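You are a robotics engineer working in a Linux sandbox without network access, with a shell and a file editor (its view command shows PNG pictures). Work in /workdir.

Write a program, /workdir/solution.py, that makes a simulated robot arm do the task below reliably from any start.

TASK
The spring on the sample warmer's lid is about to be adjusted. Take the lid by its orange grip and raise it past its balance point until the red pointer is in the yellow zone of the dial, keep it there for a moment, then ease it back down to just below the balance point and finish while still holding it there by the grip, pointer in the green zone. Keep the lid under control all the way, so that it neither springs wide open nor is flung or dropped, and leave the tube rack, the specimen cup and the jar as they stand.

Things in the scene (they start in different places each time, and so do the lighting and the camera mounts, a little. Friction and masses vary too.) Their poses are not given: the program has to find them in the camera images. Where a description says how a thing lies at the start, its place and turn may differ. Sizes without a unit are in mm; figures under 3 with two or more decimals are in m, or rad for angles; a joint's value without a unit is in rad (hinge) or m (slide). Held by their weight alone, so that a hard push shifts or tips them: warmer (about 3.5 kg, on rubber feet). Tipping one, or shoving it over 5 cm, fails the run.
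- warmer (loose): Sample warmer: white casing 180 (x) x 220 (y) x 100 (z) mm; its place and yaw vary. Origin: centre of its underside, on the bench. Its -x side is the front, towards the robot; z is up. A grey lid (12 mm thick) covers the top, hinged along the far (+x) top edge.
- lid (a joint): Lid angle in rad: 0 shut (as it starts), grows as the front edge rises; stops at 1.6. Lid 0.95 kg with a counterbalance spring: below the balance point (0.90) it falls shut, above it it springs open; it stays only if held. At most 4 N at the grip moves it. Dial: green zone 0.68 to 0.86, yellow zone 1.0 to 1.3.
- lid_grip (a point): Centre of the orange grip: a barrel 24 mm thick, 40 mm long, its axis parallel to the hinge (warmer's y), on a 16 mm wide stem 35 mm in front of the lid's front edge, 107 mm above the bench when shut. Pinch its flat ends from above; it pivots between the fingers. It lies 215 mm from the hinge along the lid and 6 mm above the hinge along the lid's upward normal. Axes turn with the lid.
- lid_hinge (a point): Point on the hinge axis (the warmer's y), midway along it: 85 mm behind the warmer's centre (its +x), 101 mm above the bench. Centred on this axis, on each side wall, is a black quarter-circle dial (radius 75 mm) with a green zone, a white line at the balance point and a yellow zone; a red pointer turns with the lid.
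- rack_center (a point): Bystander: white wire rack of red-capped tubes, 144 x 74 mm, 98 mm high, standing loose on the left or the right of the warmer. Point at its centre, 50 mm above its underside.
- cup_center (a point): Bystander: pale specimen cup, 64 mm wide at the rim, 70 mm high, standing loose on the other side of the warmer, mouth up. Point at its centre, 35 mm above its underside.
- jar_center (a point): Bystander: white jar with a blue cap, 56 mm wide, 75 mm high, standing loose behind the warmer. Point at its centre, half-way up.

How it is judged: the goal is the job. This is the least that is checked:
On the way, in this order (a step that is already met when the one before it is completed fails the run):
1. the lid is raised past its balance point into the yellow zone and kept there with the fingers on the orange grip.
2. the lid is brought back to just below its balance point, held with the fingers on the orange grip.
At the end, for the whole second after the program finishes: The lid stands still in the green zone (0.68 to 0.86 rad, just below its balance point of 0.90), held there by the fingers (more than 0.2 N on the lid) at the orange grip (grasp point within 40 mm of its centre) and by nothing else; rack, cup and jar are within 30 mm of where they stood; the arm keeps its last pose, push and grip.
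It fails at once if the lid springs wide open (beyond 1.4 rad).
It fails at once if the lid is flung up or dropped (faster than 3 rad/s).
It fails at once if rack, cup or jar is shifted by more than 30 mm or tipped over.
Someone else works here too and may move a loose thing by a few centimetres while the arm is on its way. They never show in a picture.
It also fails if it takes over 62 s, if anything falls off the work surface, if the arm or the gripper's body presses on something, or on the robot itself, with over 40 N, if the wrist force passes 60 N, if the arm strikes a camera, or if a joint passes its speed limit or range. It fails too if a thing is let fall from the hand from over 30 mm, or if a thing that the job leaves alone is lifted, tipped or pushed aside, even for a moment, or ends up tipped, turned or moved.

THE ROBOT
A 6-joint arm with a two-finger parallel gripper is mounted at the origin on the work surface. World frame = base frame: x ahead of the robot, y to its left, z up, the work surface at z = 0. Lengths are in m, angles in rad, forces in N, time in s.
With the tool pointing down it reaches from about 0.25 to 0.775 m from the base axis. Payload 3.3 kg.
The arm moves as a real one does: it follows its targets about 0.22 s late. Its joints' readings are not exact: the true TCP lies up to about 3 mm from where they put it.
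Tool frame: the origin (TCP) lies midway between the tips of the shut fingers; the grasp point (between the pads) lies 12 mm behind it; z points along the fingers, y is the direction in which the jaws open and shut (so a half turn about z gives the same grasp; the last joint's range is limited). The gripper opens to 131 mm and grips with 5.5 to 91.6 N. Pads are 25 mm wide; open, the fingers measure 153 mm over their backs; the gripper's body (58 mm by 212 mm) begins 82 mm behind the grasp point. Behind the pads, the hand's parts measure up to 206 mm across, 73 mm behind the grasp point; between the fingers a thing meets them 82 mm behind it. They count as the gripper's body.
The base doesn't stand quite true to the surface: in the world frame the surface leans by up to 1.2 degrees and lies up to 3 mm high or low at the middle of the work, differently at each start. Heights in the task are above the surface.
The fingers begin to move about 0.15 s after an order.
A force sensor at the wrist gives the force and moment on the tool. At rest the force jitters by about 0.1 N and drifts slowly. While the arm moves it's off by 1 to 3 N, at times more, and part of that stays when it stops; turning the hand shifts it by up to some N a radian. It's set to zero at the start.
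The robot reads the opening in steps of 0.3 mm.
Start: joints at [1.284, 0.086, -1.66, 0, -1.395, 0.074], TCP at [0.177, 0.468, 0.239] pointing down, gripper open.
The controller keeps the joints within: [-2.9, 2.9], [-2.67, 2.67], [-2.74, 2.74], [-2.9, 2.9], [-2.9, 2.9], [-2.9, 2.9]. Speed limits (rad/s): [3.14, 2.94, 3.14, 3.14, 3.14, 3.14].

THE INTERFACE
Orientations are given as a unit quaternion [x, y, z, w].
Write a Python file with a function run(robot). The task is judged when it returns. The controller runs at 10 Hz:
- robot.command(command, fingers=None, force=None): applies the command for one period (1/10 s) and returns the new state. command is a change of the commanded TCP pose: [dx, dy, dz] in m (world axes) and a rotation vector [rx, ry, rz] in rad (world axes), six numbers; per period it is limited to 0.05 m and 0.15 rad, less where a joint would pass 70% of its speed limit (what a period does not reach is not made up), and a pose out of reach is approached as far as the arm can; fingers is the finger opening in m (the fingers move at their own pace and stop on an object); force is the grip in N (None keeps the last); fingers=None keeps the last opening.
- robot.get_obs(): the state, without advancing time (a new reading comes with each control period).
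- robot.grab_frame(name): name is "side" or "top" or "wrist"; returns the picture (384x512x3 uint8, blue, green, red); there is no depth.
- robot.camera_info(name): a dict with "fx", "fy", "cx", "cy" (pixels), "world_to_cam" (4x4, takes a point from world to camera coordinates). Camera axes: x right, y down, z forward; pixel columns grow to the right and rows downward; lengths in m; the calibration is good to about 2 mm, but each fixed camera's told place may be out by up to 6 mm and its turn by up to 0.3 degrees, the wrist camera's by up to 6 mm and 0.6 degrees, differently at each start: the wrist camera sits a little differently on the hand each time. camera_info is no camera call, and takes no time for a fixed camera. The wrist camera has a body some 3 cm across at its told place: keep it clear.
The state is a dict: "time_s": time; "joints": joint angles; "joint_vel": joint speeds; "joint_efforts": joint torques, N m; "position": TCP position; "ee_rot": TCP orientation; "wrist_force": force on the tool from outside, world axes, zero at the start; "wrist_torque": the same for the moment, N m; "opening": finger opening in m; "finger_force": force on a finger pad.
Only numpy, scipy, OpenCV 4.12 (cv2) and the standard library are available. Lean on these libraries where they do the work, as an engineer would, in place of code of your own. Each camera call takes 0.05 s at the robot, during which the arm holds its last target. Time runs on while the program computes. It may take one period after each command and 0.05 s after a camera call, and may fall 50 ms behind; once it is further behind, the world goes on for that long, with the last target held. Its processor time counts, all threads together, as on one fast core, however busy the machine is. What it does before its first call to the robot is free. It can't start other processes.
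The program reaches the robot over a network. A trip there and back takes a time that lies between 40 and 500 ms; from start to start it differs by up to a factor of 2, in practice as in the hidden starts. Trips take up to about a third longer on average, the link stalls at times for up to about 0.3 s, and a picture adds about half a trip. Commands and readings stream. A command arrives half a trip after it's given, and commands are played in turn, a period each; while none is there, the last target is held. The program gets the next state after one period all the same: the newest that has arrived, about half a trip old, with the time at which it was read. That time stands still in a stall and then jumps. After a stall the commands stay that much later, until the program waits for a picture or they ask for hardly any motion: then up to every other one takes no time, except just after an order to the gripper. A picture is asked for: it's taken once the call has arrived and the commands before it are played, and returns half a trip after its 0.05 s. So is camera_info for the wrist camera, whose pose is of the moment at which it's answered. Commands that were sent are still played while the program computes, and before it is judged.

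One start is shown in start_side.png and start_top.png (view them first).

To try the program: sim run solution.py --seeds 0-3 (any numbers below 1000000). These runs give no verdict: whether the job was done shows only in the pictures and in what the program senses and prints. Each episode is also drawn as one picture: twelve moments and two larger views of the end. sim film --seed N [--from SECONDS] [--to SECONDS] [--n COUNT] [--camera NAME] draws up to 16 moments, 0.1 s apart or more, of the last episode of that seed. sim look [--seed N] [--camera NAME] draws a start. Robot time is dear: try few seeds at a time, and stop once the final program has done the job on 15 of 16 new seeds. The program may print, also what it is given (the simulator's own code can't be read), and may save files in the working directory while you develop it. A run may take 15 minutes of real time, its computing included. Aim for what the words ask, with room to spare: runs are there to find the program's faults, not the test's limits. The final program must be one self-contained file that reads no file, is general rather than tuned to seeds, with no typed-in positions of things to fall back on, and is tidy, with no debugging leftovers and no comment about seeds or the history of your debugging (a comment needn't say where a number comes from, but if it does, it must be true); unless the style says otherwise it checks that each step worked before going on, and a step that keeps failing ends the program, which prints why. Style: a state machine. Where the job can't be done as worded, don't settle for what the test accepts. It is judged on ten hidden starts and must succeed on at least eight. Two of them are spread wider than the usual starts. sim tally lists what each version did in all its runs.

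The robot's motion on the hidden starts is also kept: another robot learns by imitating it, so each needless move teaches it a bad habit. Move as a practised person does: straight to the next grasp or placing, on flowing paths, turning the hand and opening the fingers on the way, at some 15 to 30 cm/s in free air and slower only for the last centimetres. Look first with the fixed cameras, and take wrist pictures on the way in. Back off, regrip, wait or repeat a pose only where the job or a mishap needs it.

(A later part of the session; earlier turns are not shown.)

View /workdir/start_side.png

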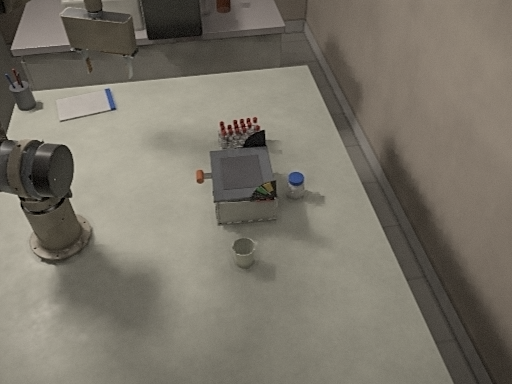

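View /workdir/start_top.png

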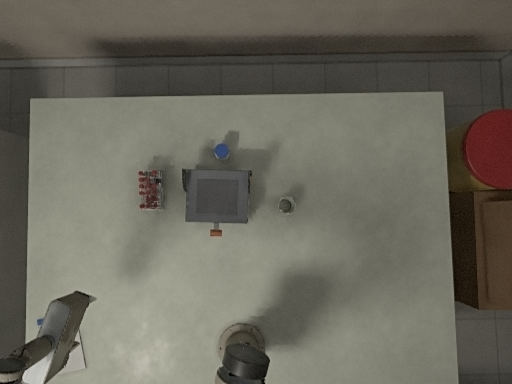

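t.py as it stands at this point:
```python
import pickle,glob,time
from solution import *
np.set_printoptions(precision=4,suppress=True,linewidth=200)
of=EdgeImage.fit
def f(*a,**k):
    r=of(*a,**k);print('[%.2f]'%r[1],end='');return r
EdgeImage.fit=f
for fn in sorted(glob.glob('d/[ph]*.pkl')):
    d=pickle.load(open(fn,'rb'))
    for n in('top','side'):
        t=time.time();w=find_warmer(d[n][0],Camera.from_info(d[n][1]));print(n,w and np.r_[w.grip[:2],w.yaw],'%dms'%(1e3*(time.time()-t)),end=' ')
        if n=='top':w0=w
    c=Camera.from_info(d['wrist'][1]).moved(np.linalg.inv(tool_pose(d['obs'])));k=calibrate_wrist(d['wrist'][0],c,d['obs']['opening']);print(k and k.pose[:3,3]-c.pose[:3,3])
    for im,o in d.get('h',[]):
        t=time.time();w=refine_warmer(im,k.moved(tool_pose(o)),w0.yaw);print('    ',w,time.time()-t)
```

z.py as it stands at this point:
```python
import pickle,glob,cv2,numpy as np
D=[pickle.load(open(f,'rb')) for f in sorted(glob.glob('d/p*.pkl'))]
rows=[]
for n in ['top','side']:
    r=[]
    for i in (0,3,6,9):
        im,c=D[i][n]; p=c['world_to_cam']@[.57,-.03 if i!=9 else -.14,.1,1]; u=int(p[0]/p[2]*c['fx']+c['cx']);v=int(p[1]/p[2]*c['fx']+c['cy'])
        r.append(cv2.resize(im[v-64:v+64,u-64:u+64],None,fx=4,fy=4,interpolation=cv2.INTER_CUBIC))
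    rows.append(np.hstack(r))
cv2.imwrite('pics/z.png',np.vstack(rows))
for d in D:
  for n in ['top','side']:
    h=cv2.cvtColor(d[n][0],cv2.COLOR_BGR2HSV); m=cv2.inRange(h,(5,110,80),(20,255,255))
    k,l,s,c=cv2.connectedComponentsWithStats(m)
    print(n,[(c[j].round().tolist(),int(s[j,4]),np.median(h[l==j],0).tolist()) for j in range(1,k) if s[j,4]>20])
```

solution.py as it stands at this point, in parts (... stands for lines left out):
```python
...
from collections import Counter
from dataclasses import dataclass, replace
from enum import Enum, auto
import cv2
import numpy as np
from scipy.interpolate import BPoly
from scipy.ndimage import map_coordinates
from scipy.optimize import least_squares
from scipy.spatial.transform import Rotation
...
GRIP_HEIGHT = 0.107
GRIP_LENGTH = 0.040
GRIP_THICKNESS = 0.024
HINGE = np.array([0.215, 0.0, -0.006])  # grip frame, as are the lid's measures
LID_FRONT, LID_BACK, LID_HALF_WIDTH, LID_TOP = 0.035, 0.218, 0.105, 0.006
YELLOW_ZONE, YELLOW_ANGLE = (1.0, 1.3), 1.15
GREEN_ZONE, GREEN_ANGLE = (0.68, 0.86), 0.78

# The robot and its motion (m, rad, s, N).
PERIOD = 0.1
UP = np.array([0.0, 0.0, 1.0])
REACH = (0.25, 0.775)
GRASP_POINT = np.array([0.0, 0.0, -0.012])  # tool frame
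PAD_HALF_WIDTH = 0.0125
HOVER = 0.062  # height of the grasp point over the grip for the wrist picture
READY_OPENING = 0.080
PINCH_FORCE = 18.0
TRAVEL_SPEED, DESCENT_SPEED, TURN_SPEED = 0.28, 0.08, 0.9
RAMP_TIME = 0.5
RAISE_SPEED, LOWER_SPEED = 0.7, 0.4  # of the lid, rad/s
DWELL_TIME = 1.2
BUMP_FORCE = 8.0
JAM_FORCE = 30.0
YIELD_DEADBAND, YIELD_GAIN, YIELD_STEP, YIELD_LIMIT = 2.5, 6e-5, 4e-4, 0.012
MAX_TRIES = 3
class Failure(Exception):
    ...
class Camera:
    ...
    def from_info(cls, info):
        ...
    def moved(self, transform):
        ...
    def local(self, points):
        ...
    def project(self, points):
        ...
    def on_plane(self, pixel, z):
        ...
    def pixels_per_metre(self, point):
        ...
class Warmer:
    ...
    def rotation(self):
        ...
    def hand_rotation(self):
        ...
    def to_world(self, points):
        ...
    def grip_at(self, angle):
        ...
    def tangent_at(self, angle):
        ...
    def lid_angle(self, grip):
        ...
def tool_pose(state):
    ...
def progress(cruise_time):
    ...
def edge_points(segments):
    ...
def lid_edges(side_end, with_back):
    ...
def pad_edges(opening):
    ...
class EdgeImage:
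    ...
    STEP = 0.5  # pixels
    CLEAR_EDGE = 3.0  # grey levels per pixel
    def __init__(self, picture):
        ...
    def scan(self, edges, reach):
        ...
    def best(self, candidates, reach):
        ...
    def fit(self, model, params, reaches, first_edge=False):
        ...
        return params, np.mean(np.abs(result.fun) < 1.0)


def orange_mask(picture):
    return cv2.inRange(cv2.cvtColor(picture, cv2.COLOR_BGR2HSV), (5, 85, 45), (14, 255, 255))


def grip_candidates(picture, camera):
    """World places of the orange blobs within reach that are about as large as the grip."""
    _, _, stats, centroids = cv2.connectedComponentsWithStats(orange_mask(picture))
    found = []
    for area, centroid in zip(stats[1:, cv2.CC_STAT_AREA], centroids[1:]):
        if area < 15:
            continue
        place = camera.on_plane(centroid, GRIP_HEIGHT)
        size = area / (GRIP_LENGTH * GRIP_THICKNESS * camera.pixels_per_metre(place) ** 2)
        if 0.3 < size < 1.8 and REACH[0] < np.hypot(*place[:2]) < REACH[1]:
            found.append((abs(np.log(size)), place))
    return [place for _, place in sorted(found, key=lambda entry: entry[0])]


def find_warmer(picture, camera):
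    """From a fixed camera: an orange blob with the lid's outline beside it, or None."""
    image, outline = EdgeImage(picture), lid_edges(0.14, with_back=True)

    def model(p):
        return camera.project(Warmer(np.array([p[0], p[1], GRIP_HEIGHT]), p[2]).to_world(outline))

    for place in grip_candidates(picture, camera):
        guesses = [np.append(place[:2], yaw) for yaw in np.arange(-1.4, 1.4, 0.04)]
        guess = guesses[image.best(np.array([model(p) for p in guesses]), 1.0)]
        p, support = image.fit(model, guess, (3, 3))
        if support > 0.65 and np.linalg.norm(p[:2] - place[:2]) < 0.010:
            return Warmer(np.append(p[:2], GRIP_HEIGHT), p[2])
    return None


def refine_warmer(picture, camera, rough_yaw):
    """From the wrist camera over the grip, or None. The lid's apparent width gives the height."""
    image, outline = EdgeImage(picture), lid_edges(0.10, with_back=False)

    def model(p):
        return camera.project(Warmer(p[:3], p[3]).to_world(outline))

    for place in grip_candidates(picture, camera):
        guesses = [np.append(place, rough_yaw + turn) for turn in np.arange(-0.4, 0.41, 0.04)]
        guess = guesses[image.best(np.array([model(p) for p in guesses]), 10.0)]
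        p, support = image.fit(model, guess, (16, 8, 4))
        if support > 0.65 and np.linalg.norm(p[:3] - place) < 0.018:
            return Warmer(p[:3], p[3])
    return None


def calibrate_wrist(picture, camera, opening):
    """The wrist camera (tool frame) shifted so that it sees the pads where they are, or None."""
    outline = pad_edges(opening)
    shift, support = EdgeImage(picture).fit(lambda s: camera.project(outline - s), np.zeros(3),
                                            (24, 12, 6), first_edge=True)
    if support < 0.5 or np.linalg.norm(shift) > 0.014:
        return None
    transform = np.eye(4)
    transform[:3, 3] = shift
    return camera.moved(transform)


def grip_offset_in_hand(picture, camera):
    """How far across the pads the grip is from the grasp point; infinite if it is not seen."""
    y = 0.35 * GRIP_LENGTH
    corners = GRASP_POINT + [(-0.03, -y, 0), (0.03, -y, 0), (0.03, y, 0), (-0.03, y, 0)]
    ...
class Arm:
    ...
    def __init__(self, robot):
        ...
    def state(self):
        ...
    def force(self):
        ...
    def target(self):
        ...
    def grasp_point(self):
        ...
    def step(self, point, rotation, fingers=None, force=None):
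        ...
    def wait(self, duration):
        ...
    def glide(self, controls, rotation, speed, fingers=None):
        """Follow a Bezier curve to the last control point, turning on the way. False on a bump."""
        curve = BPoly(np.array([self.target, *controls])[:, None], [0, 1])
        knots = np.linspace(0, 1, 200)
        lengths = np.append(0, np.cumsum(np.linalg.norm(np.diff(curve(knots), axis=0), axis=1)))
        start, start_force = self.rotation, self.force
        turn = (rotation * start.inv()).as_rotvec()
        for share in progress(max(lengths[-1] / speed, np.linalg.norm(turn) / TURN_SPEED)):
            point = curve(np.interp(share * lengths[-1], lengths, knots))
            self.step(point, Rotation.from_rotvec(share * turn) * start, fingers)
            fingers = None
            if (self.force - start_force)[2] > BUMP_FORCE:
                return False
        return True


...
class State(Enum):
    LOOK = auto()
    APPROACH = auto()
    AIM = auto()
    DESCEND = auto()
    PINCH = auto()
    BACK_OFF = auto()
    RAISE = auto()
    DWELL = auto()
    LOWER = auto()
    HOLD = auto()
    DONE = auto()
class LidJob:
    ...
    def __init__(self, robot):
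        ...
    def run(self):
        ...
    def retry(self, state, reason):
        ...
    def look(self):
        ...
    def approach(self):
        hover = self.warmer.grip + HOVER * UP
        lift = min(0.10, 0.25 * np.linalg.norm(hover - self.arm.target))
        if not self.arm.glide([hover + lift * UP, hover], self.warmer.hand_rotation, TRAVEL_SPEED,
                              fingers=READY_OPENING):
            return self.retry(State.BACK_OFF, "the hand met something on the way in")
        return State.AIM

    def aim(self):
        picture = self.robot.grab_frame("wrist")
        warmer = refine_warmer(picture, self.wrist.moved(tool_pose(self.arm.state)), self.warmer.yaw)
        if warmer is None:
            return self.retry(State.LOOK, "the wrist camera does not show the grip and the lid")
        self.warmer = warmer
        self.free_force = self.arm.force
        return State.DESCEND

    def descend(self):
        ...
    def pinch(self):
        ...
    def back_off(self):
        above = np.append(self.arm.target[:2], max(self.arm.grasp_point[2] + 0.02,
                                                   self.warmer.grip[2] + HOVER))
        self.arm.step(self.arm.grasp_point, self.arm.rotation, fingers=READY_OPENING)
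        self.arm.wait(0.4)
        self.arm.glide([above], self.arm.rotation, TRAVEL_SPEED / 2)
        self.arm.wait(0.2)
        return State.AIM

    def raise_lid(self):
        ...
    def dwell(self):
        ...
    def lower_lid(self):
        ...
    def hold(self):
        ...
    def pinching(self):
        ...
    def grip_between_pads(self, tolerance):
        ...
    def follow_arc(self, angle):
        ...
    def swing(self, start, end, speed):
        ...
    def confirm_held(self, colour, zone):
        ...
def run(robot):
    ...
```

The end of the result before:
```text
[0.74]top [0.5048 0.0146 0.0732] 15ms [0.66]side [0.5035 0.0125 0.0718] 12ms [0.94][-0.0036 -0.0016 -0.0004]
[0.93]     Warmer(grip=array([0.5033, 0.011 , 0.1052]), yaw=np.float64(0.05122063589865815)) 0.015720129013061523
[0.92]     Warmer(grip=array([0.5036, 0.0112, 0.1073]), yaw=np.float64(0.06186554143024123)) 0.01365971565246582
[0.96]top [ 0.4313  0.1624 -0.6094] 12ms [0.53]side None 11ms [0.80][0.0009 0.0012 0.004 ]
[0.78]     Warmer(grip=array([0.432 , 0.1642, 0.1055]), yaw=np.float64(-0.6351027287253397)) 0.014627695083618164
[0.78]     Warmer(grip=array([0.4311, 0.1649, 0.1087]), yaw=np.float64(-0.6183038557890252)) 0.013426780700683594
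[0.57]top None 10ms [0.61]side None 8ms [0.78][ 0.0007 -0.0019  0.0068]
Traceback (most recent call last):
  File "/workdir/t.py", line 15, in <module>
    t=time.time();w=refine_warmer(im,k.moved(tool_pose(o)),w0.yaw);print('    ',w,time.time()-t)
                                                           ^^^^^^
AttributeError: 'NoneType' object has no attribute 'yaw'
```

```bash
cd /workdir; cat > t2.py <<'E'
import pickle,glob,time
from solution import *
of=EdgeImage.fit;last={}
def f(s,m,*a,**k):
    r=of(s,m,*a,**k);last.setdefault('u',(m(r[0]),r[1]));return r
EdgeImage.fit=f
out=[]
for n in('top','side'):
  for fn in sorted(glob.glob('d/p*.pkl')):
    d=pickle.load(open(fn,'rb'));last.clear()
    w=find_warmer(d[n][0],Camera.from_info(d[n][1]));u,q=last['u'];u=u.reshape(-1,2);c=u.mean(0).astype(int)-55
    v=cv2.resize(d[n][0][c[1]:c[1]+110,c[0]:c[0]+110],None,fx=3,fy=3,interpolation=cv2.INTER_CUBIC)
    for p in u[::2]:cv2.circle(v,tuple(((p-c)*3+1).round().astype(int)),1,(0,255,0),-1)
    cv2.putText(v,'%.2f'%q,(5,20),0,.7,(0,255,255),2);out.append(v)
cv2.imwrite('pics/z.png',np.vstack([np.hstack(out[i:i+6]) for i in range(0,24,6)]))
E
python3 t2.py
```

View /workdir/pics/z.png

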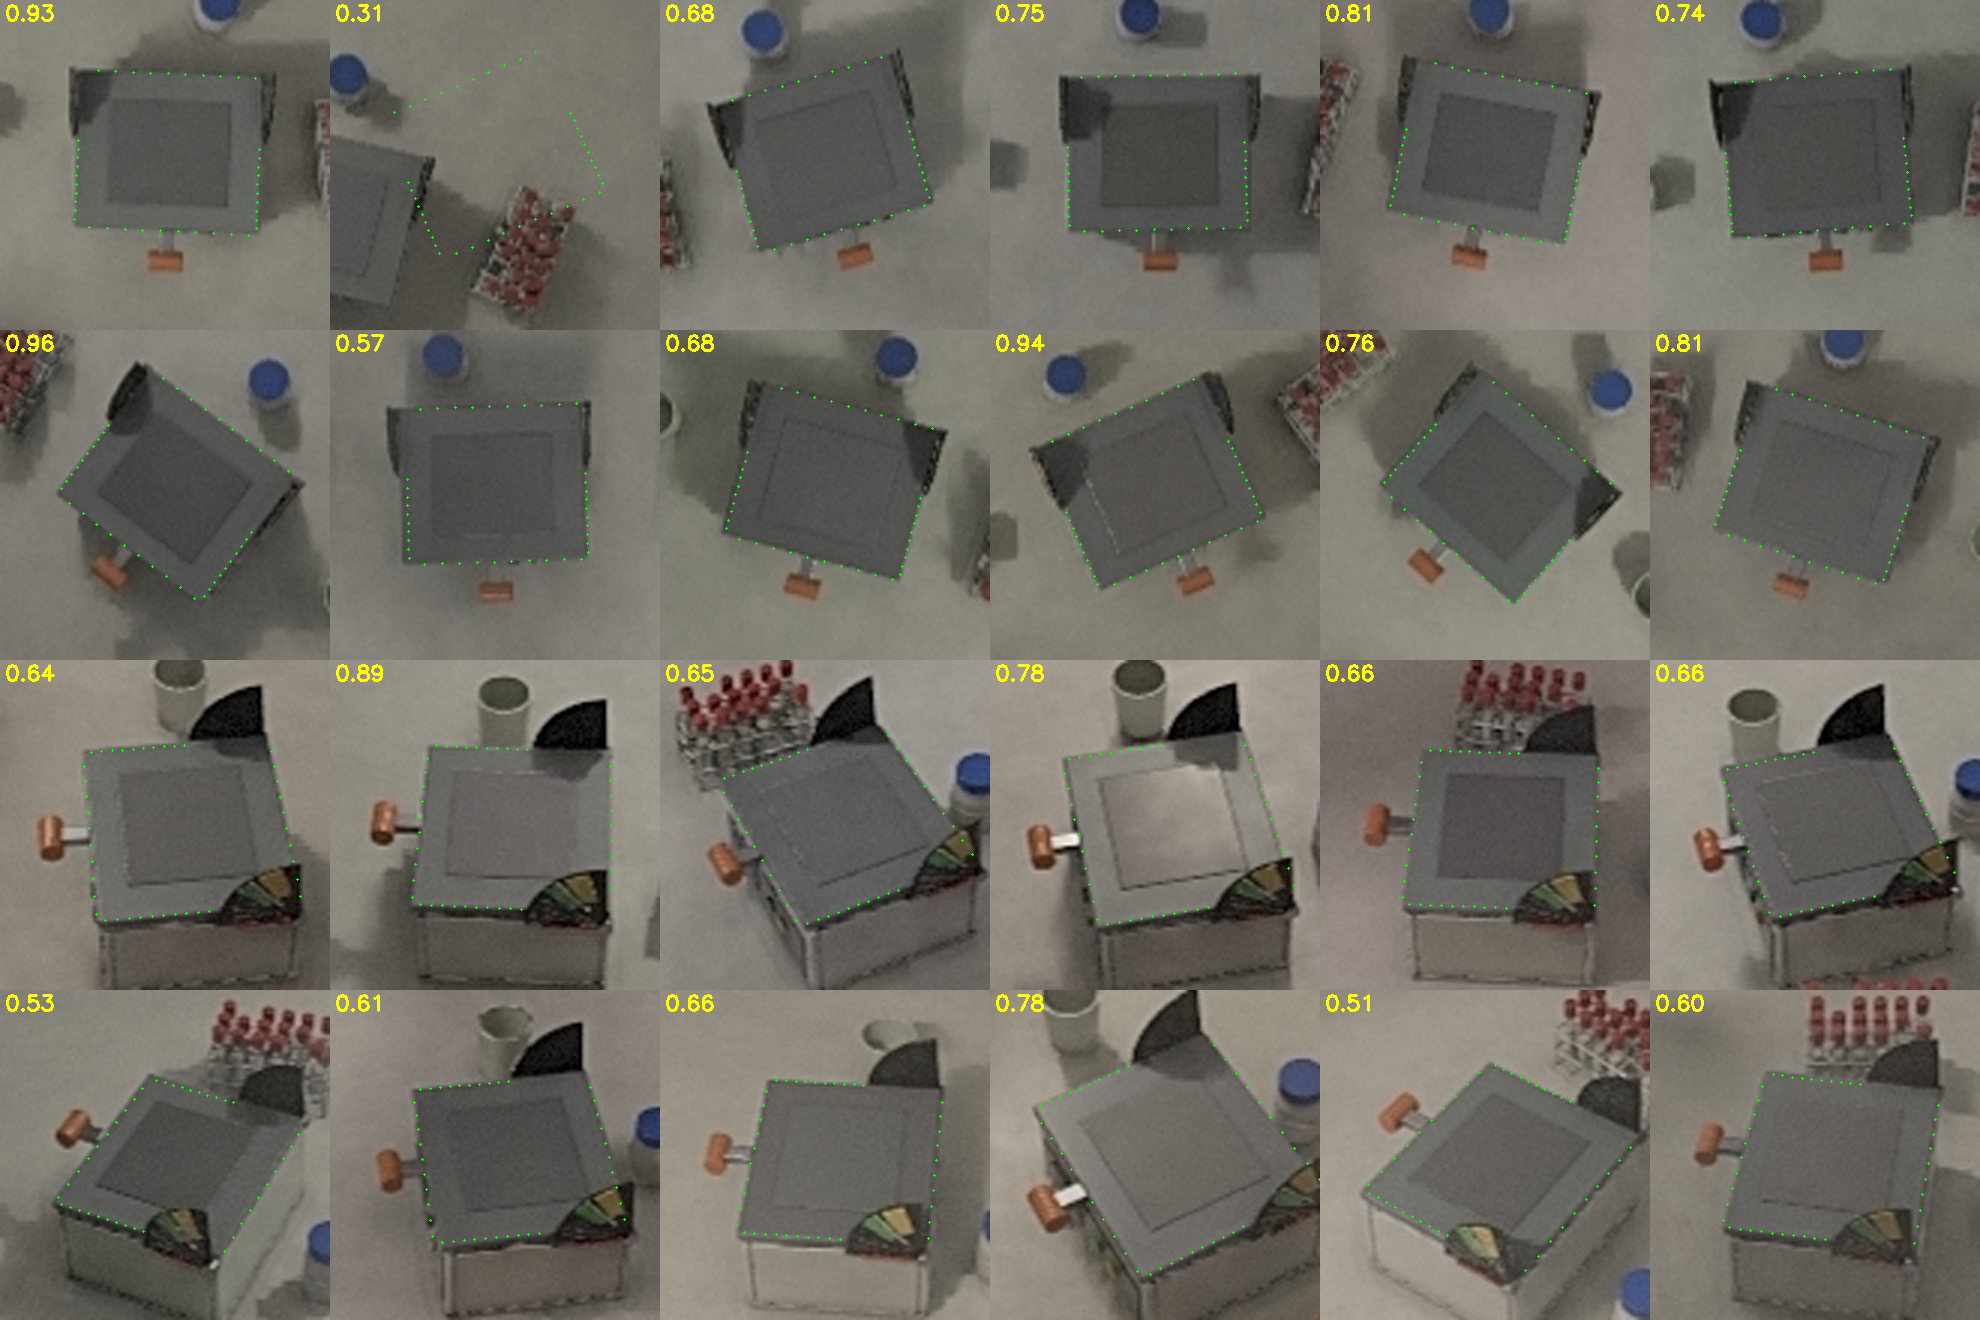

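```bash
cd /workdir; python3 - <<'E'
s=open('solution.py').read()
a=s.index('def grip_candidates');b=s.index('def calibrate_wrist')
s=s[:a]+'''def grip_candidates(picture, camera):
    """World places of the blobs within reach that have the grip's size and are orange, not red."""
    hue = cv2.cvtColor(picture, cv2.COLOR_BGR2HSV)[..., 0]
    _, labels, stats, centroids = cv2.connectedComponentsWithStats(orange_mask(picture))
    areas = stats[:, cv2.CC_STAT_AREA]
    for label in 1 + np.flatnonzero(areas[1:] >= 15):
        place = camera.on_plane(centroids[label], GRIP_HEIGHT)
        size = areas[label] / (GRIP_LENGTH * GRIP_THICKNESS * camera.pixels_per_metre(place) ** 2)
        if (0.3 < size < 1.9 and REACH[0] < np.hypot(*place[:2]) < REACH[1]
                and hue[labels == label].mean() > 6.5):
            yield place


def best_supported(fits, least):
    """The best of several (support, warmer) fits, or None if none is good enough."""
    support, warmer = max(fits, key=lambda fit: fit[0], default=(0.0, None))
    return warmer if support > least else None


def find_warmer(picture, camera):
    """From a fixed camera: an orange blob with the lid's outline beside it, or None."""
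    image, outline = EdgeImage(picture), lid_edges(0.14, with_back=True)

    def warmer(p):
        return Warmer(np.append(p[:2], GRIP_HEIGHT), p[2])

    def model(p):
        return camera.project(warmer(p).to_world(outline))

    fits = []
    for place in grip_candidates(picture, camera):
        guesses = [np.append(place[:2], yaw) for yaw in np.arange(-1.4, 1.4, 0.04)]
        guess = guesses[image.best(np.array([model(p) for p in guesses]), 1.0)]
        p, support = image.fit(model, guess, (3, 2))
        if np.linalg.norm(p[:2] - place[:2]) < 0.012:
            fits.append((support, warmer(p)))
    return best_supported(fits, 0.45)


def refine_warmer(picture, camera, rough_yaw):
    """From the wrist camera over the grip, or None. The lid's apparent width gives the height."""
    image, outline = EdgeImage(picture), lid_edges(0.10, with_back=False)

    def model(p):
        return camera.project(Warmer(p[:3], p[3]).to_world(outline))

    fits = []
    for place in grip_candidates(picture, camera):
        guesses = [np.append(place, rough_yaw + turn) for turn in np.arange(-0.4, 0.41, 0.04)]
        guess = guesses[image.best(np.array([model(p) for p in guesses]), 16.0)]
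        p, support = image.fit(model, guess, (20, 8, 4))
        if np.linalg.norm(p[:3] - place) < 0.018:
            fits.append((support, Warmer(p[:3], p[3])))
    return best_supported(fits, 0.55)


'''+s[b:]
s=s.replace('''            self.step(point, Rotation.from_rotvec(share * turn) * start, fingers)
''','''            turned = np.sin(share * np.pi / 2)  # the turn dies away before the hand arrives
            self.step(point, Rotation.from_rotvec(turned * turn) * start, fingers)
''').replace('TURN_SPEED = 0.28, 0.08, 0.9','TURN_SPEED = 0.28, 0.08, 0.8')
s=s.replace('''    def aim(self):
''','''    def aim(self):
        self.arm.wait(SERVO_LAG)
''').replace('''        self.arm.wait(0.2)
''','').replace('PERIOD = 0.1\n','PERIOD = 0.1\nSERVO_LAG = 0.2\n')
open('solution.py','w').write(s)
E
python3 t.py
cat > mk.sh <<'E'
cat solution.py harness.txt > dev.py
E
cat > harness.txt <<'E'

import pickle,time
np.set_printoptions(precision=4,suppress=True,linewidth=200)
class Spy:
    def __init__(s,r):s.r=r;s.L=[];s.F=[];s.st=''
    def get_obs(s):return s.r.get_obs()
    def camera_info(s,n):return s.r.camera_info(n)
    def grab_frame(s,n):
        im=s.r.grab_frame(n);s.F.append((s.st,n,im,s.r.get_obs()));return im
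    def command(s,c,**k):
        o=s.r.command(c,**k);s.L.append((s.st,c,o,s.job.give.copy()));return o
def run(robot):
    s=Spy(robot);j=s.job=LidJob(s);W=[];T=[]
    for n in 'look approach aim descend pinch back_off raise_lid dwell lower_lid hold'.split():
        def f(n=n,g=getattr(j,n)):
            s.st=n;r=g();T.append('%s %.1f'%(n,s.get_obs()['time_s']))
            if n in('look','aim'):W.append(j.warmer)
            if 'hook' in globals():hook(j,n)
            return r
        setattr(j,n,f)
    j.run();print(', '.join(T))
    w=W[-1];print('grip',w.grip,'yaw %.3f'%w.yaw,'vs top',(w.grip-W[0].grip)*1e3//1,'%.3f'%(w.yaw-W[0].yaw))
    F=w.rotation.inv().apply([l[2]['wrist_force'] for l in s.L])
    print('inhand',[round(1e3*float(grip_offset_in_hand(f[2],j.wrist)),1) for f in s.F if f[0] in('pinch','dwell','hold')],'give',(w.rotation.inv().apply(j.give)*1e3).round(1),'Fmax',abs(F).max(0).round(1),'Fend',F[-1].round(1),'open %.4f ff %.1f'%(s.get_obs()['opening'],s.get_obs()['finger_force']))
    s.st='end';s.grab_frame('side');s.grab_frame('top')
    pickle.dump(dict(L=s.L,F=s.F,W=[(w.grip,w.yaw) for w in W],wrist=j.wrist.__dict__,side=s.camera_info('side'),top=s.camera_info('top')),open('d/r%d.pkl'%time.time_ns(),'wb'))
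E
sh mk.sh; sim run dev.py --seeds 0-2
```

```text
[0.76]top [0.505  0.0145 0.0753] 14ms [0.72]side [0.5034 0.0127 0.07  ] 12ms [0.94][-0.0036 -0.0016 -0.0004]
[0.93]     Warmer(grip=array([0.5033, 0.011 , 0.1052]), yaw=np.float64(0.051177607362513575)) 0.018825769424438477
[0.92]     Warmer(grip=array([0.5036, 0.0112, 0.1072]), yaw=np.float64(0.06178431727952767)) 0.01664590835571289
[0.97]top [ 0.4312  0.1624 -0.6093] 11ms [0.54]side [ 0.4281  0.1643 -0.6075] 11ms [0.80][0.0009 0.0012 0.004 ]
[0.82]     Warmer(grip=array([0.432 , 0.1643, 0.1055]), yaw=np.float64(-0.6347889037130595)) 0.01991581916809082
[0.78]     Warmer(grip=array([0.4311, 0.1649, 0.1086]), yaw=np.float64(-0.6183151538010195)) 0.018910884857177734
[0.57]top [0.4758 0.0019 0.0449] 11ms [0.65]side [0.4784 0.0179 0.0016] 9ms [0.78][ 0.0007 -0.0019  0.0068]
[0.97]     Warmer(grip=array([0.475 , 0.0076, 0.1069]), yaw=np.float64(0.024600579325312236)) 0.015910863876342773
[0.97]     Warmer(grip=array([0.4751, 0.0079, 0.1095]), yaw=np.float64(0.04057138471156348)) 0.016692399978637695
[0.84]top [ 0.4311  0.0256 -0.1817] 11ms [0.81]side [ 0.4321  0.0279 -0.177 ] 10ms [0.88][-0.     -0.0002 -0.0023]
[0.92]     Warmer(grip=array([0.4349, 0.0247, 0.1082]), yaw=np.float64(-0.18778484388290181)) 0.018221616744995117
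[0.93]     Warmer(grip=array([0.4351, 0.0249, 0.1107]), yaw=np.float64(-0.17099261560523232)) 0.018352985382080078
[0.96]top [ 0.4052 -0.1967  0.3838] 11ms [0.84]side [ 0.3948 -0.1988  0.4008] 10ms [0.88][ 0.0004 -0.0028  0.0036]
[0.92]     Warmer(grip=array([ 0.3959, -0.202 ,  0.1055]), yaw=np.float64(0.37336880124940625)) 0.016384601593017578
[0.88]     Warmer(grip=array([ 0.397 , -0.2022,  0.1082]), yaw=np.float64(0.38020340372747324)) 0.016084909439086914
[0.75]top [ 0.4265  0.0586 -0.2348] 11ms [0.80]side [ 0.4259  0.0529 -0.2467] 10ms [0.91][0.0019 0.0017 0.0036]
[0.98]     Warmer(grip=array([0.4251, 0.0607, 0.1043]), yaw=np.float64(-0.2633442341093934)) 0.016885995864868164
[0.98]     Warmer(grip=array([0.425 , 0.0606, 0.1073]), yaw=np.float64(-0.24515067689998318)) 0.017060279846191406
[0.94]top [ 0.4427 -0.0663 -0.0581] 9ms [0.76]side [ 0.4364 -0.0706 -0.0465] 8ms [0.97][ 0.0043 -0.0017  0.0044]
[0.96]top [ 0.4568  0.0239 -0.2113] 10ms [0.89]side [ 0.4563  0.0166 -0.2073] 10ms [0.85][ 0.0004 -0.0002  0.0051]
[0.71]top [ 0.4679 -0.0005  0.2622] 9ms [0.76]side [ 0.4709 -0.0179  0.2456] 10ms [0.91][0.003  0.0039 0.0034]
[0.85]top [ 0.4342 -0.0641  0.0372] 10ms [0.82]side [ 0.4327 -0.0656  0.0411] 9ms [0.93][ 0.0049 -0.0012  0.0015]
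[0.84]top [ 0.4311  0.0256 -0.1817] 9ms [0.81]side [ 0.4321  0.0279 -0.177 ] 9ms [0.88][-0.     -0.0002 -0.0023]
[0.76]top [0.505  0.0145 0.0753] 9ms [0.72]side [0.5034 0.0127 0.07  ] 11ms [0.94][-0.0036 -0.0016 -0.0004]
[0.97]top [ 0.4312  0.1624 -0.6093] 10ms [0.54]side [ 0.4281  0.1643 -0.6075] 10ms [0.80][0.0009 0.0012 0.004 ]
[0.57]top [0.4758 0.0019 0.0449] 10ms [0.65]side [0.4784 0.0179 0.0016] 10ms [0.78][ 0.0007 -0.0019  0.0068]
[0.75]top [ 0.4265  0.0586 -0.2348] 10ms [0.80]side [ 0.4259  0.0529 -0.2467] 11ms [0.91][0.0019 0.0017 0.0036]
[0.96]top [ 0.4052 -0.1967  0.3838] 11ms [0.84]side [ 0.3948 -0.1988  0.4008] 11ms [0.88][ 0.0004 -0.0028  0.0036]
[0.80]top [ 0.4255  0.0537 -0.7232] 10ms [0.59]side [ 0.4366  0.0551 -0.7217] 12ms [0.94][ 0.0051 -0.0025  0.0004]
[0.82]top [ 0.439   0.0418 -0.2916] 10ms [0.69]side [ 0.4365  0.0492 -0.2861] 12ms [0.86][ 0.0038  0.0037 -0.0004]
seed 0: ran (14.35 s)
  peaks (forces smoothed over 0.04 s; joint_speed as a share of its limit): {'wrist_N': 9.58, 'joint_speed': 0.23}
  printed:
    Lid held in the yellow zone at 1.15 rad
    Lid held in the green zone at 0.78 rad
    look 0.8, approach 3.6, aim 4.2, descend 5.6, pinch 6.2, raise_lid 8.4, dwell 10.0, lower_lid 11.5, hold 12.3
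    grip [ 0.4377 -0.0715  0.1068] yaw -0.037 vs top [-6. -6. -1.] 0.021
    inhand [-0.9, -2.2, -2.0] give [ 0.4 -3.9  0.1] Fmax [8.8 8.9 6.9] Fend [ 4.7  4.8 -2.6] open 0.0399 ff 18.0
seed 1: ran (14.7 s)
  peaks (forces smoothed over 0.04 s; joint_speed as a share of its limit): {'wrist_N': 12.32, 'joint_speed': 0.22}
  printed:
    Lid held in the yellow zone at 1.15 rad
    Lid held in the green zone at 0.78 rad
    look 0.9, approach 3.5, aim 4.2, descend 5.6, pinch 6.3, raise_lid 8.5, dwell 10.1, lower_lid 11.6, hold 12.5
    grip [ 0.4712 -0.0135  0.1051] yaw 0.260 vs top [  3. -13.  -2.] -0.002
    inhand [-1.5, -1.6, -2.0] give [ 1.2 -2.2 -1.2] Fmax [ 8.7 10.7  8.6] Fend [ 3.   2.8 -2.2] open 0.0399 ff 18.0
seed 2: ran (14.82 s)
  peaks (forces smoothed over 0.04 s; joint_speed as a share of its limit): {'wrist_N': 11.83, 'joint_speed': 0.23}
  printed:
    Lid held in the yellow zone at 1.15 rad
    Lid held in the green zone at 0.78 rad
    look 1.0, approach 3.8, aim 4.4, descend 5.8, pinch 6.5, raise_lid 8.7, dwell 10.3, lower_lid 11.8, hold 12.6
    grip [ 0.4238 -0.0679  0.1029] yaw 0.018 vs top [-11.  -4.  -5.] -0.019
    inhand [-1.3, -3.4, -2.9] give [ 0.1 -3.2  0.4] Fmax [ 7.7 11.2  6.8] Fend [ 6.7  0.8 -6. ] open 0.0399 ff 18.0
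seed 0 drawn, picture: /workdir/pics/film_21_0.png
seed 1 drawn, picture: /workdir/pics/film_21_1.png
seed 2 drawn, picture: /workdir/pics/film_21_2.png
3 run
```

View /workdir/pics/film_21_0.png

```bash
cd /workdir; cat > ev.py <<'E'
import pickle,glob,sys
from solution import *
np.set_printoptions(precision=1,suppress=True,linewidth=200)
N=int(sys.argv[1]);out=[]
for fn in sorted(glob.glob('d/r*.pkl'))[-N:]:
    d=pickle.load(open(fn,'rb'));w=Warmer(*d['W'][-1])
    if len(sys.argv)>2:
      print(w)
      for st,c,o,g in d['L']:
        if st in sys.argv[2].split(','):print(st[:4],'%.1f'%o['time_s'],w.rotation.inv().apply(o['position']-w.grip)*1e3,w.rotation.inv().apply(o['wrist_force']),'%.1f %.1f'%(o['opening']*1e3,o['finger_force']),w.rotation.inv().apply(g)*1e3)
    c=Camera.from_info(d['side']);u=c.project(w.to_world(np.array([.17,-.11,.04]))).astype(int)
    im=d['F'][-2][2];a=cv2.resize(im[u[1]-24:u[1]+24,u[0]-24:u[0]+24],(240,240),interpolation=cv2.INTER_CUBIC)
    out.append(np.hstack([cv2.convertScaleAbs(a,alpha=1.6),d['F'][-3][2][120:360,140:380]]))
while len(out)%4:out.append(out[0]*0)
cv2.imwrite('pics/z.png',np.vstack([np.hstack(out[i:i+4]) for i in range(0,len(out),4)]))
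E
python3 ev.py 3 descend,pinch,raise_lid,lower_lid | head -120
```

View /workdir/pics/z.png

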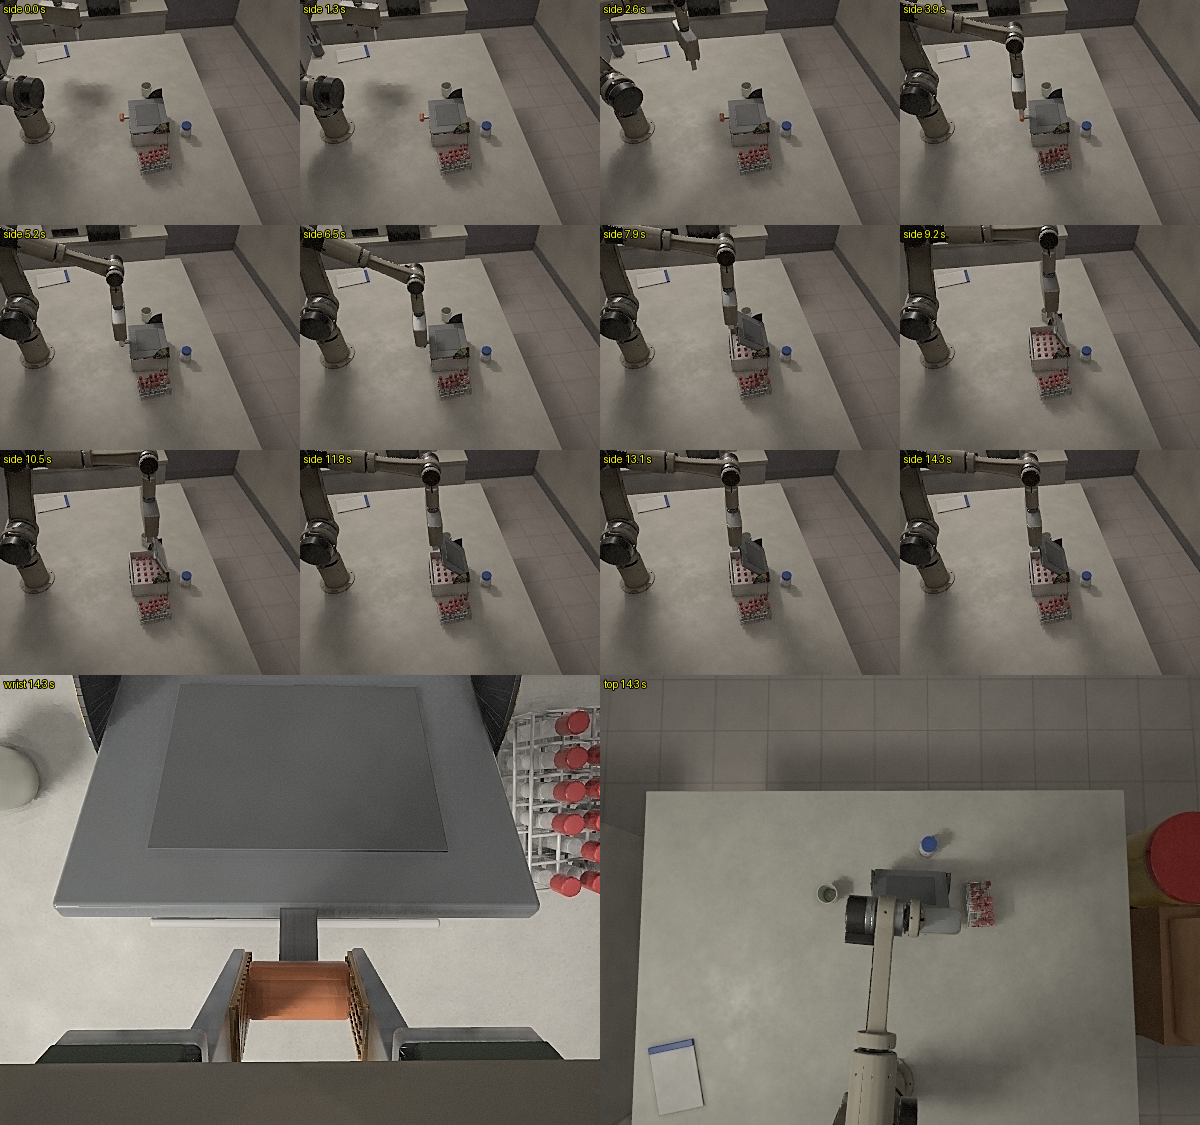

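```text
Warmer(grip=array([ 0.4, -0.1,  0.1]), yaw=np.float64(-0.0370887279382021))
desc 4.3 [ 5.3  6.1 51.8] [ 0.7 -0.4 -0. ] 80.1 0.0 [0. 0. 0.]
desc 4.4 [ 5.2  5.9 51.2] [ 0.4 -0.3 -0.2] 80.1 0.0 [0. 0. 0.]
desc 4.5 [ 5.1  5.8 51. ] [ 0.5 -0.3 -0.4] 80.1 0.0 [0. 0. 0.]
desc 4.6 [ 5.   5.7 50.7] [ 0.5 -0.4 -0.2] 80.1 0.0 [0. 0. 0.]
desc 4.7 [ 4.7  5.3 50.3] [ 0.4 -0.5 -0.2] 80.1 0.0 [0. 0. 0.]
desc 4.8 [ 3.9  4.4 48.8] [ 0.4 -0.7  0.1] 80.1 0.0 [0. 0. 0.]
desc 4.9 [ 2.9  3.2 46.4] [ 0.5 -0.7  0.1] 80.1 0.0 [0. 0. 0.]
desc 5.0 [ 1.8  1.9 42.1] [ 0.3 -0.7 -0. ] 80.1 0.0 [0. 0. 0.]
desc 5.1 [ 1.1  1.2 36.4] [ 0.5 -1.  -0.1] 80.1 0.0 [0. 0. 0.]
desc 5.2 [ 0.6  0.7 30.1] [-0.  -1.4 -0.2] 80.1 0.0 [0. 0. 0.]
desc 5.3 [ 0.3  0.5 22.4] [ 0.4 -0.9 -0.1] 80.1 0.0 [0. 0. 0.]
desc 5.4 [ 0.2  0.4 15.3] [ 0.3 -0.2  0.1] 80.1 0.0 [0. 0. 0.]
desc 5.5 [0.2 0.3 8.9] [ 0.2 -0.5  0. ] 80.1 0.0 [0. 0. 0.]
desc 5.6 [0.1 0.3 1.8] [ 0.3 -0.4 -0. ] 80.1 0.0 [0. 0. 0.]
pinc 5.6 [ 0.   0.3 -1.6] [-0.  -0.2 -0.3] 80.1 0.0 [0. 0. 0.]
pinc 6.1 [  0.2   0.2 -11.2] [ 0.5 -0.3 -0.1] 43.2 0.0 [0. 0. 0.]
pinc 6.2 [  0.2   0.  -11.3] [0.3 4.1 0.7] 39.9 18.0 [0. 0. 0.]
rais 6.3 [  0.2   0.  -11.3] [0.6 4.1 0.9] 39.9 18.0 [-0.   0.1  0. ]
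rais 6.5 [  0.2   0.  -11.3] [-0.2  4.2  1.3] 39.9 18.0 [ 0.   0.2 -0. ]
rais 6.5 [  0.2   0.  -11.4] [0.  4.1 1.4] 39.9 18.0 [-0.   0.4  0. ]
rais 6.6 [  0.2   0.  -11.4] [0.  4.2 1.5] 39.9 18.0 [-0.   0.5  0. ]
rais 6.7 [  0.2   0.  -11.4] [0.1 4.2 1.5] 39.9 18.0 [-0.1  0.6  0. ]
rais 6.8 [  0.1   0.  -10.6] [ 8.8  3.4 -2.8] 39.9 18.0 [-0.1  0.7  0. ]
rais 6.9 [ 0.2  0.  -6.3] [ 8.7  2.  -3.5] 39.9 18.0 [ 0.3  0.9 -0.1]
rais 7.0 [ 0.9 -0.   4.4] [ 5.8 -1.7 -3.5] 39.9 18.0 [ 0.6  1.  -0.2]
rais 7.1 [ 2.  -0.1 14.1] [ 3.7 -3.3 -3.3] 39.9 18.0 [ 0.9  0.9 -0.3]
rais 7.2 [ 5.  -0.3 30.5] [-0.  -5.7 -3.5] 39.9 18.0 [ 1.   0.8 -0.4]
rais 7.3 [ 8.5 -0.5 43.5] [-2.  -6.7 -1.9] 39.9 18.0 [ 1.   0.6 -0.4]
rais 7.5 [13.6 -0.7 58.2] [-4.  -5.5 -2.1] 39.9 18.0 [ 1.   0.4 -0.4]
rais 7.5 [19.5 -0.9 71.8] [-3.2 -4.1 -1.5] 39.9 18.0 [ 0.9  0.2 -0.4]
rais 7.6 [25.6 -1.1 83.6] [-3.1 -2.5 -1.5] 39.9 18.0 [ 0.9  0.2 -0.3]
rais 7.7 [34.4 -1.4 98.4] [-2.8  1.1 -0.7] 39.9 18.0 [ 0.9  0.2 -0.3]
rais 7.8 [ 43.5  -1.6 111.3] [-1.8  0.2 -0.4] 39.9 18.0 [ 0.9  0.2 -0.3]
rais 7.9 [ 49.6  -1.8 118.9] [-2.   1.2 -0.4] 39.9 18.0 [ 0.9  0.2 -0.3]
rais 8.0 [ 61.9  -2.  132.6] [-1.2 -0.2 -1.2] 39.9 18.0 [ 0.9  0.2 -0.3]
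rais 8.2 [ 73.5  -2.2 143.5] [-1.4 -1.8 -1.2] 39.9 18.0 [ 0.9  0.2 -0.3]
rais 8.2 [ 83.8  -2.3 152. ] [-0.5 -2.  -1. ] 39.9 18.0 [ 0.9  0.2 -0.3]
rais 8.3 [ 92.6  -2.4 158.4] [-0.4 -2.7 -1. ] 39.9 18.0 [ 0.9  0.2 -0.3]
rais 8.4 [107.   -2.6 167.7] [-0.3 -3.3 -0.8] 39.9 18.0 [ 0.9  0.2 -0.3]
lowe 10.1 [132.8  -2.8 180.6] [ 0.8 -8.1 -2.8] 39.9 18.0 [ 1.  -0.2 -0.4]
lowe 10.2 [132.8  -2.8 180.6] [ 0.7 -8.1 -2.9] 39.9 18.0 [ 1.  -0.5 -0.5]
lowe 10.3 [132.7  -2.8 180.6] [ 0.7 -8.2 -2.9] 39.9 18.0 [ 1.1 -0.8 -0.6]
lowe 10.4 [132.7  -2.8 180.6] [ 0.7 -8.1 -2.8] 39.9 18.0 [ 1.1 -1.1 -0.7]
lowe 10.5 [132.8  -2.8 180.6] [ 0.7 -8.  -2.8] 39.9 18.0 [ 1.2 -1.5 -0.8]
lowe 10.6 [131.2  -2.8 179.8] [ 0.  -7.1  5.2] 39.9 18.0 [ 1.2 -1.8 -0.9]
lowe 10.7 [127.9  -2.8 178.3] [ 0.1 -6.8  6.9] 39.9 18.0 [ 1.1 -2.1 -0.8]
lowe 10.8 [123.   -2.7 176. ] [-0.4 -7.7  6. ] 39.9 18.0 [ 1.  -2.3 -0.6]
lowe 10.9 [117.6  -2.7 173.3] [-0.1 -7.9  5.8] 39.9 18.0 [ 0.8 -2.7 -0.4]
lowe 11.0 [110.7  -2.6 169.6] [-0.4 -8.6  5. ] 39.9 18.0 [ 0.7 -3.  -0.2]
lowe 11.1 [104.1  -2.5 165.7] [-0.2 -8.9  3.3] 39.9 18.0 [ 0.6 -3.3 -0.1]
lowe 11.2 [ 97.2  -2.5 161.2] [-0.1 -5.2  1.9] 39.9 18.0 [ 0.5 -3.7  0. ]
lowe 11.3 [ 91.3  -2.5 157.2] [-0.1 -2.7  3.2] 39.9 18.0 [ 0.4 -3.9  0. ]
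lowe 11.4 [ 84.8  -2.4 152.4] [ 0.7 -1.7  1.4] 39.9 18.0 [ 0.4 -3.9  0.1]
lowe 11.5 [ 79.3  -2.3 148. ] [ 1.6  0.1 -0.6] 39.9 18.0 [ 0.4 -3.9  0.1]
Warmer(grip=array([ 0.4, -0.1,  0.1]), yaw=np.float64(0.01822774440564909))
desc 4.5 [10.8  4.2 55.5] [0.3 0.1 0.4] 80.1 0.0 [0. 0. 0.]
desc 4.6 [10.7  4.1 55.1] [0.3 0.2 0.6] 80.1 0.0 [0. 0. 0.]
desc 4.6 [10.7  4.  54.9] [ 0.3 -0.   0.6] 80.1 0.0 [0. 0. 0.]
desc 4.8 [10.6  3.9 54.7] [0.4 0.1 0.5] 80.1 0.0 [0. 0. 0.]
desc 4.9 [10.1  3.7 54.1] [ 0.6 -0.1  0.3] 80.1 0.0 [0. 0. 0.]
desc 5.0 [ 8.3  3.2 52.1] [ 0.  -0.3  0.1] 80.1 0.0 [0. 0. 0.]
desc 5.1 [ 5.7  2.3 48.8] [ 0.2 -0.2 -0.3] 80.1 0.0 [0. 0. 0.]
desc 5.2 [ 3.6  1.6 45.5] [-0.1 -0.5  0.2] 80.1 0.0 [0. 0. 0.]
desc 5.3 [ 2.2  1.  40.7] [-0.1 -0.2  0.2] 80.1 0.0 [0. 0. 0.]
desc 5.4 [ 1.8  0.5 35.3] [-0.5  0.1  0.1] 80.1 0.0 [0. 0. 0.]
desc 5.5 [ 1.6  0.4 30.2] [-0.4 -0.5  0.2] 80.1 0.0 [0. 0. 0.]
desc 5.6 [ 0.9  0.3 20.4] [-0.5  0.3  0.2] 80.1 0.0 [0. 0. 0.]
desc 5.7 [ 0.4  0.3 12.4] [ 0.1 -0.5 -0.2] 80.1 0.0 [0. 0. 0.]
desc 5.8 [0.2 0.2 5.2] [-0.  -0.6  0.5] 80.1 0.0 [0. 0. 0.]
pinc 5.9 [ 0.1  0.2 -0.6] [-0.3 -1.  -0. ] 80.1 0.0 [0. 0. 0.]
pinc 6.4 [  0.3   0.2 -11.1] [ 0.1 -0.4 -0.1] 47.2 0.0 [0. 0. 0.]
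pinc 6.5 [  0.2   0.2 -11.3] [-0.2  1.1  1. ] 39.9 18.0 [0. 0. 0.]
rais 6.6 [  0.2   0.2 -11.3] [-0.2  1.3  1.6] 39.9 18.0 [0. 0. 0.]
rais 6.7 [  0.3   0.2 -11.4] [-0.2  1.3  1.8] 39.9 18.0 [0. 0. 0.]
rais 6.8 [  0.3   0.2 -11.4] [-0.2  1.3  2.1] 39.9 18.0 [0. 0. 0.]
rais 6.9 [  0.3   0.2 -11.4] [-0.   1.3  2.2] 39.9 18.0 [0. 0. 0.]
rais 7.0 [  0.3   0.2 -11.4] [-0.1  1.3  2.2] 39.9 18.0 [0. 0. 0.]
rais 7.1 [  0.2   0.2 -11.2] [ 6.9  0.5 -1.6] 39.9 18.0 [0. 0. 0.]
rais 7.2 [ 0.2  0.1 -5.9] [ 7.7 -1.4 -3.3] 39.9 18.0 [ 0.3  0.  -0.1]
rais 7.3 [0.7 0.  3.1] [ 4.8 -4.6 -3.2] 39.9 18.0 [ 0.6 -0.  -0.2]
rais 7.4 [ 1.6 -0.1 12.5] [ 2.7 -3.8 -3. ] 39.9 18.0 [ 0.8 -0.2 -0.3]
rais 7.5 [ 3.9 -0.3 26.6] [-0.2 -3.5 -3. ] 39.9 18.0 [ 0.9 -0.3 -0.4]
rais 7.6 [ 6.6 -0.5 38.1] [-2.7 -0.4 -1.6] 39.9 18.0 [ 0.9 -0.4 -0.4]
rais 7.7 [11.9 -0.8 54.7] [-4.9  6.1 -1.7] 39.9 18.0 [ 0.9 -0.4 -0.4]
rais 7.8 [17.3 -1.  67.9] [-5.9  7.7 -1.4] 39.9 18.0 [ 0.8 -0.1 -0.3]
rais 7.9 [23.8 -1.2 81.2] [-5.4  7.1  0.3] 39.9 18.0 [ 0.8  0.2 -0.2]
rais 8.0 [33.3 -1.4 97.2] [-5.4  6.9  1.3] 39.9 18.0 [ 0.7  0.5 -0.1]
rais 8.1 [ 40.9  -1.5 108.2] [-5.8  5.8  2.2] 39.9 18.0 [0.5 0.8 0. ]
rais 8.2 [ 50.   -1.6 119.7] [-4.8  3.2  1.7] 39.9 18.0 [0.4 1.  0.2]
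rais 8.3 [ 60.   -1.6 130.7] [-4.8  1.4  1.5] 39.9 18.0 [0.4 1.1 0.3]
rais 8.4 [ 69.4  -1.7 139.9] [-3.2 -0.7  1.4] 39.9 18.0 [0.3 1.2 0.4]
rais 8.5 [ 81.2  -1.7 150. ] [-2.  -2.7  0.1] 39.9 18.0 [0.3 1.2 0.4]
rais 8.6 [ 91.7  -1.8 158. ] [-1.7 -2.7 -0.6] 39.9 18.0 [0.3 1.2 0.4]
rais 8.7 [103.4  -1.8 165.7] [-1.2 -2.3  0.4] 39.9 18.0 [0.3 1.2 0.4]
lowe 10.4 [132.3  -1.8 180.7] [ 0.4 -8.3 -3. ] 39.9 18.0 [0.4 0.8 0.2]
lowe 10.5 [132.3  -1.8 180.6] [ 0.4 -8.4 -3. ] 39.9 18.0 [0.5 0.5 0.1]
lowe 10.6 [132.3  -1.8 180.7] [ 0.3 -8.4 -3.2] 39.9 18.0 [0.5 0.1 0. ]
lowe 10.7 [132.3  -1.8 180.6] [ 0.3 -8.3 -3.1] 39.9 18.0 [ 0.6 -0.2 -0.1]
lowe 10.8 [132.3  -1.8 180.7] [ 0.4 -8.4 -3.1] 39.9 18.0 [ 0.6 -0.6 -0.2]
lowe 10.9 [131.8  -1.8 180.3] [-2.6 -7.6  6.8] 39.9 18.0 [ 0.7 -0.9 -0.3]
lowe 11.0 [129.3  -1.7 179.3] [ 0.  -9.4  4.1] 39.9 18.0 [ 0.5 -1.2 -0.1]
lowe 11.1 [124.4  -1.7 177. ] [-0.6 -9.7  5.5] 39.9 18.0 [ 0.5 -1.6  0. ]
lowe 11.2 [119.4  -1.6 174.5] [ -0.6 -11.2   5.6] 39.9 18.0 [ 0.4 -2.   0.1]
lowe 11.3 [112.6  -1.7 170.8] [ -1.1 -10.3   4. ] 39.9 18.0 [ 0.3 -2.3  0.3]
lowe 11.4 [105.9  -1.7 166.9] [ 0.  -7.3  3.1] 39.9 18.0 [ 0.2 -2.7  0.4]
lowe 11.5 [ 99.2  -1.8 162.7] [ 0.6 -5.2  1.4] 39.9 18.0 [ 0.1 -3.   0.4]
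lowe 11.6 [ 93.7  -1.8 159. ] [ 0.6 -3.2  1.3] 39.9 18.0 [ 0.1 -3.1  0.4]
lowe 11.7 [ 86.1  -1.7 153.5] [ 2.1 -2.7 -0.8] 39.9 18.0 [ 0.1 -3.2  0.4]
lowe 11.8 [ 80.6  -1.7 149.2] [ 4.  -2.4 -3.4] 39.9 18.0 [ 0.1 -3.2  0.4]
Warmer(grip=array([ 0.5, -0. ,  0.1]), yaw=np.float64(0.2599459837951315))
desc 4.3 [ 0.6 13.9 53.3] [-0.3  0.3 -0. ] 80.1 0.0 [0. 0. 0.]
desc 4.4 [ 0.5 13.8 52.9] [-0.4  0.4  0. ] 80.1 0.0 [0. 0. 0.]
desc 4.5 [ 0.4 13.7 52.7] [-0.5  0.4 -0.3] 80.1 0.0 [0. 0. 0.]
desc 4.6 [ 0.3 13.5 52.5] [-0.4  0.4 -0.2] 80.1 0.0 [0. 0. 0.]
desc 4.7 [ 0.3 13.2 52.3] [-0.5  0.3 -0.2] 80.1 0.0 [0. 0. 0.]
desc 4.8 [ 0.3 12.2 51.8] [-0.4  0.7  0.2] 80.1 0.0 [0. 0. 0.]
desc 4.9 [ 0.4 10.2 50.8] [-0.2  0.5  0.5] 80.1 0.0 [0. 0. 0.]
desc 5.0 [ 0.6  7.3 48.5] [-0.6 -0.1  0.3] 80.1 0.0 [0. 0. 0.]
desc 5.1 [ 0.5  3.8 42.2] [-0.5  0.3  0.3] 80.1 0.0 [0. 0. 0.]
```

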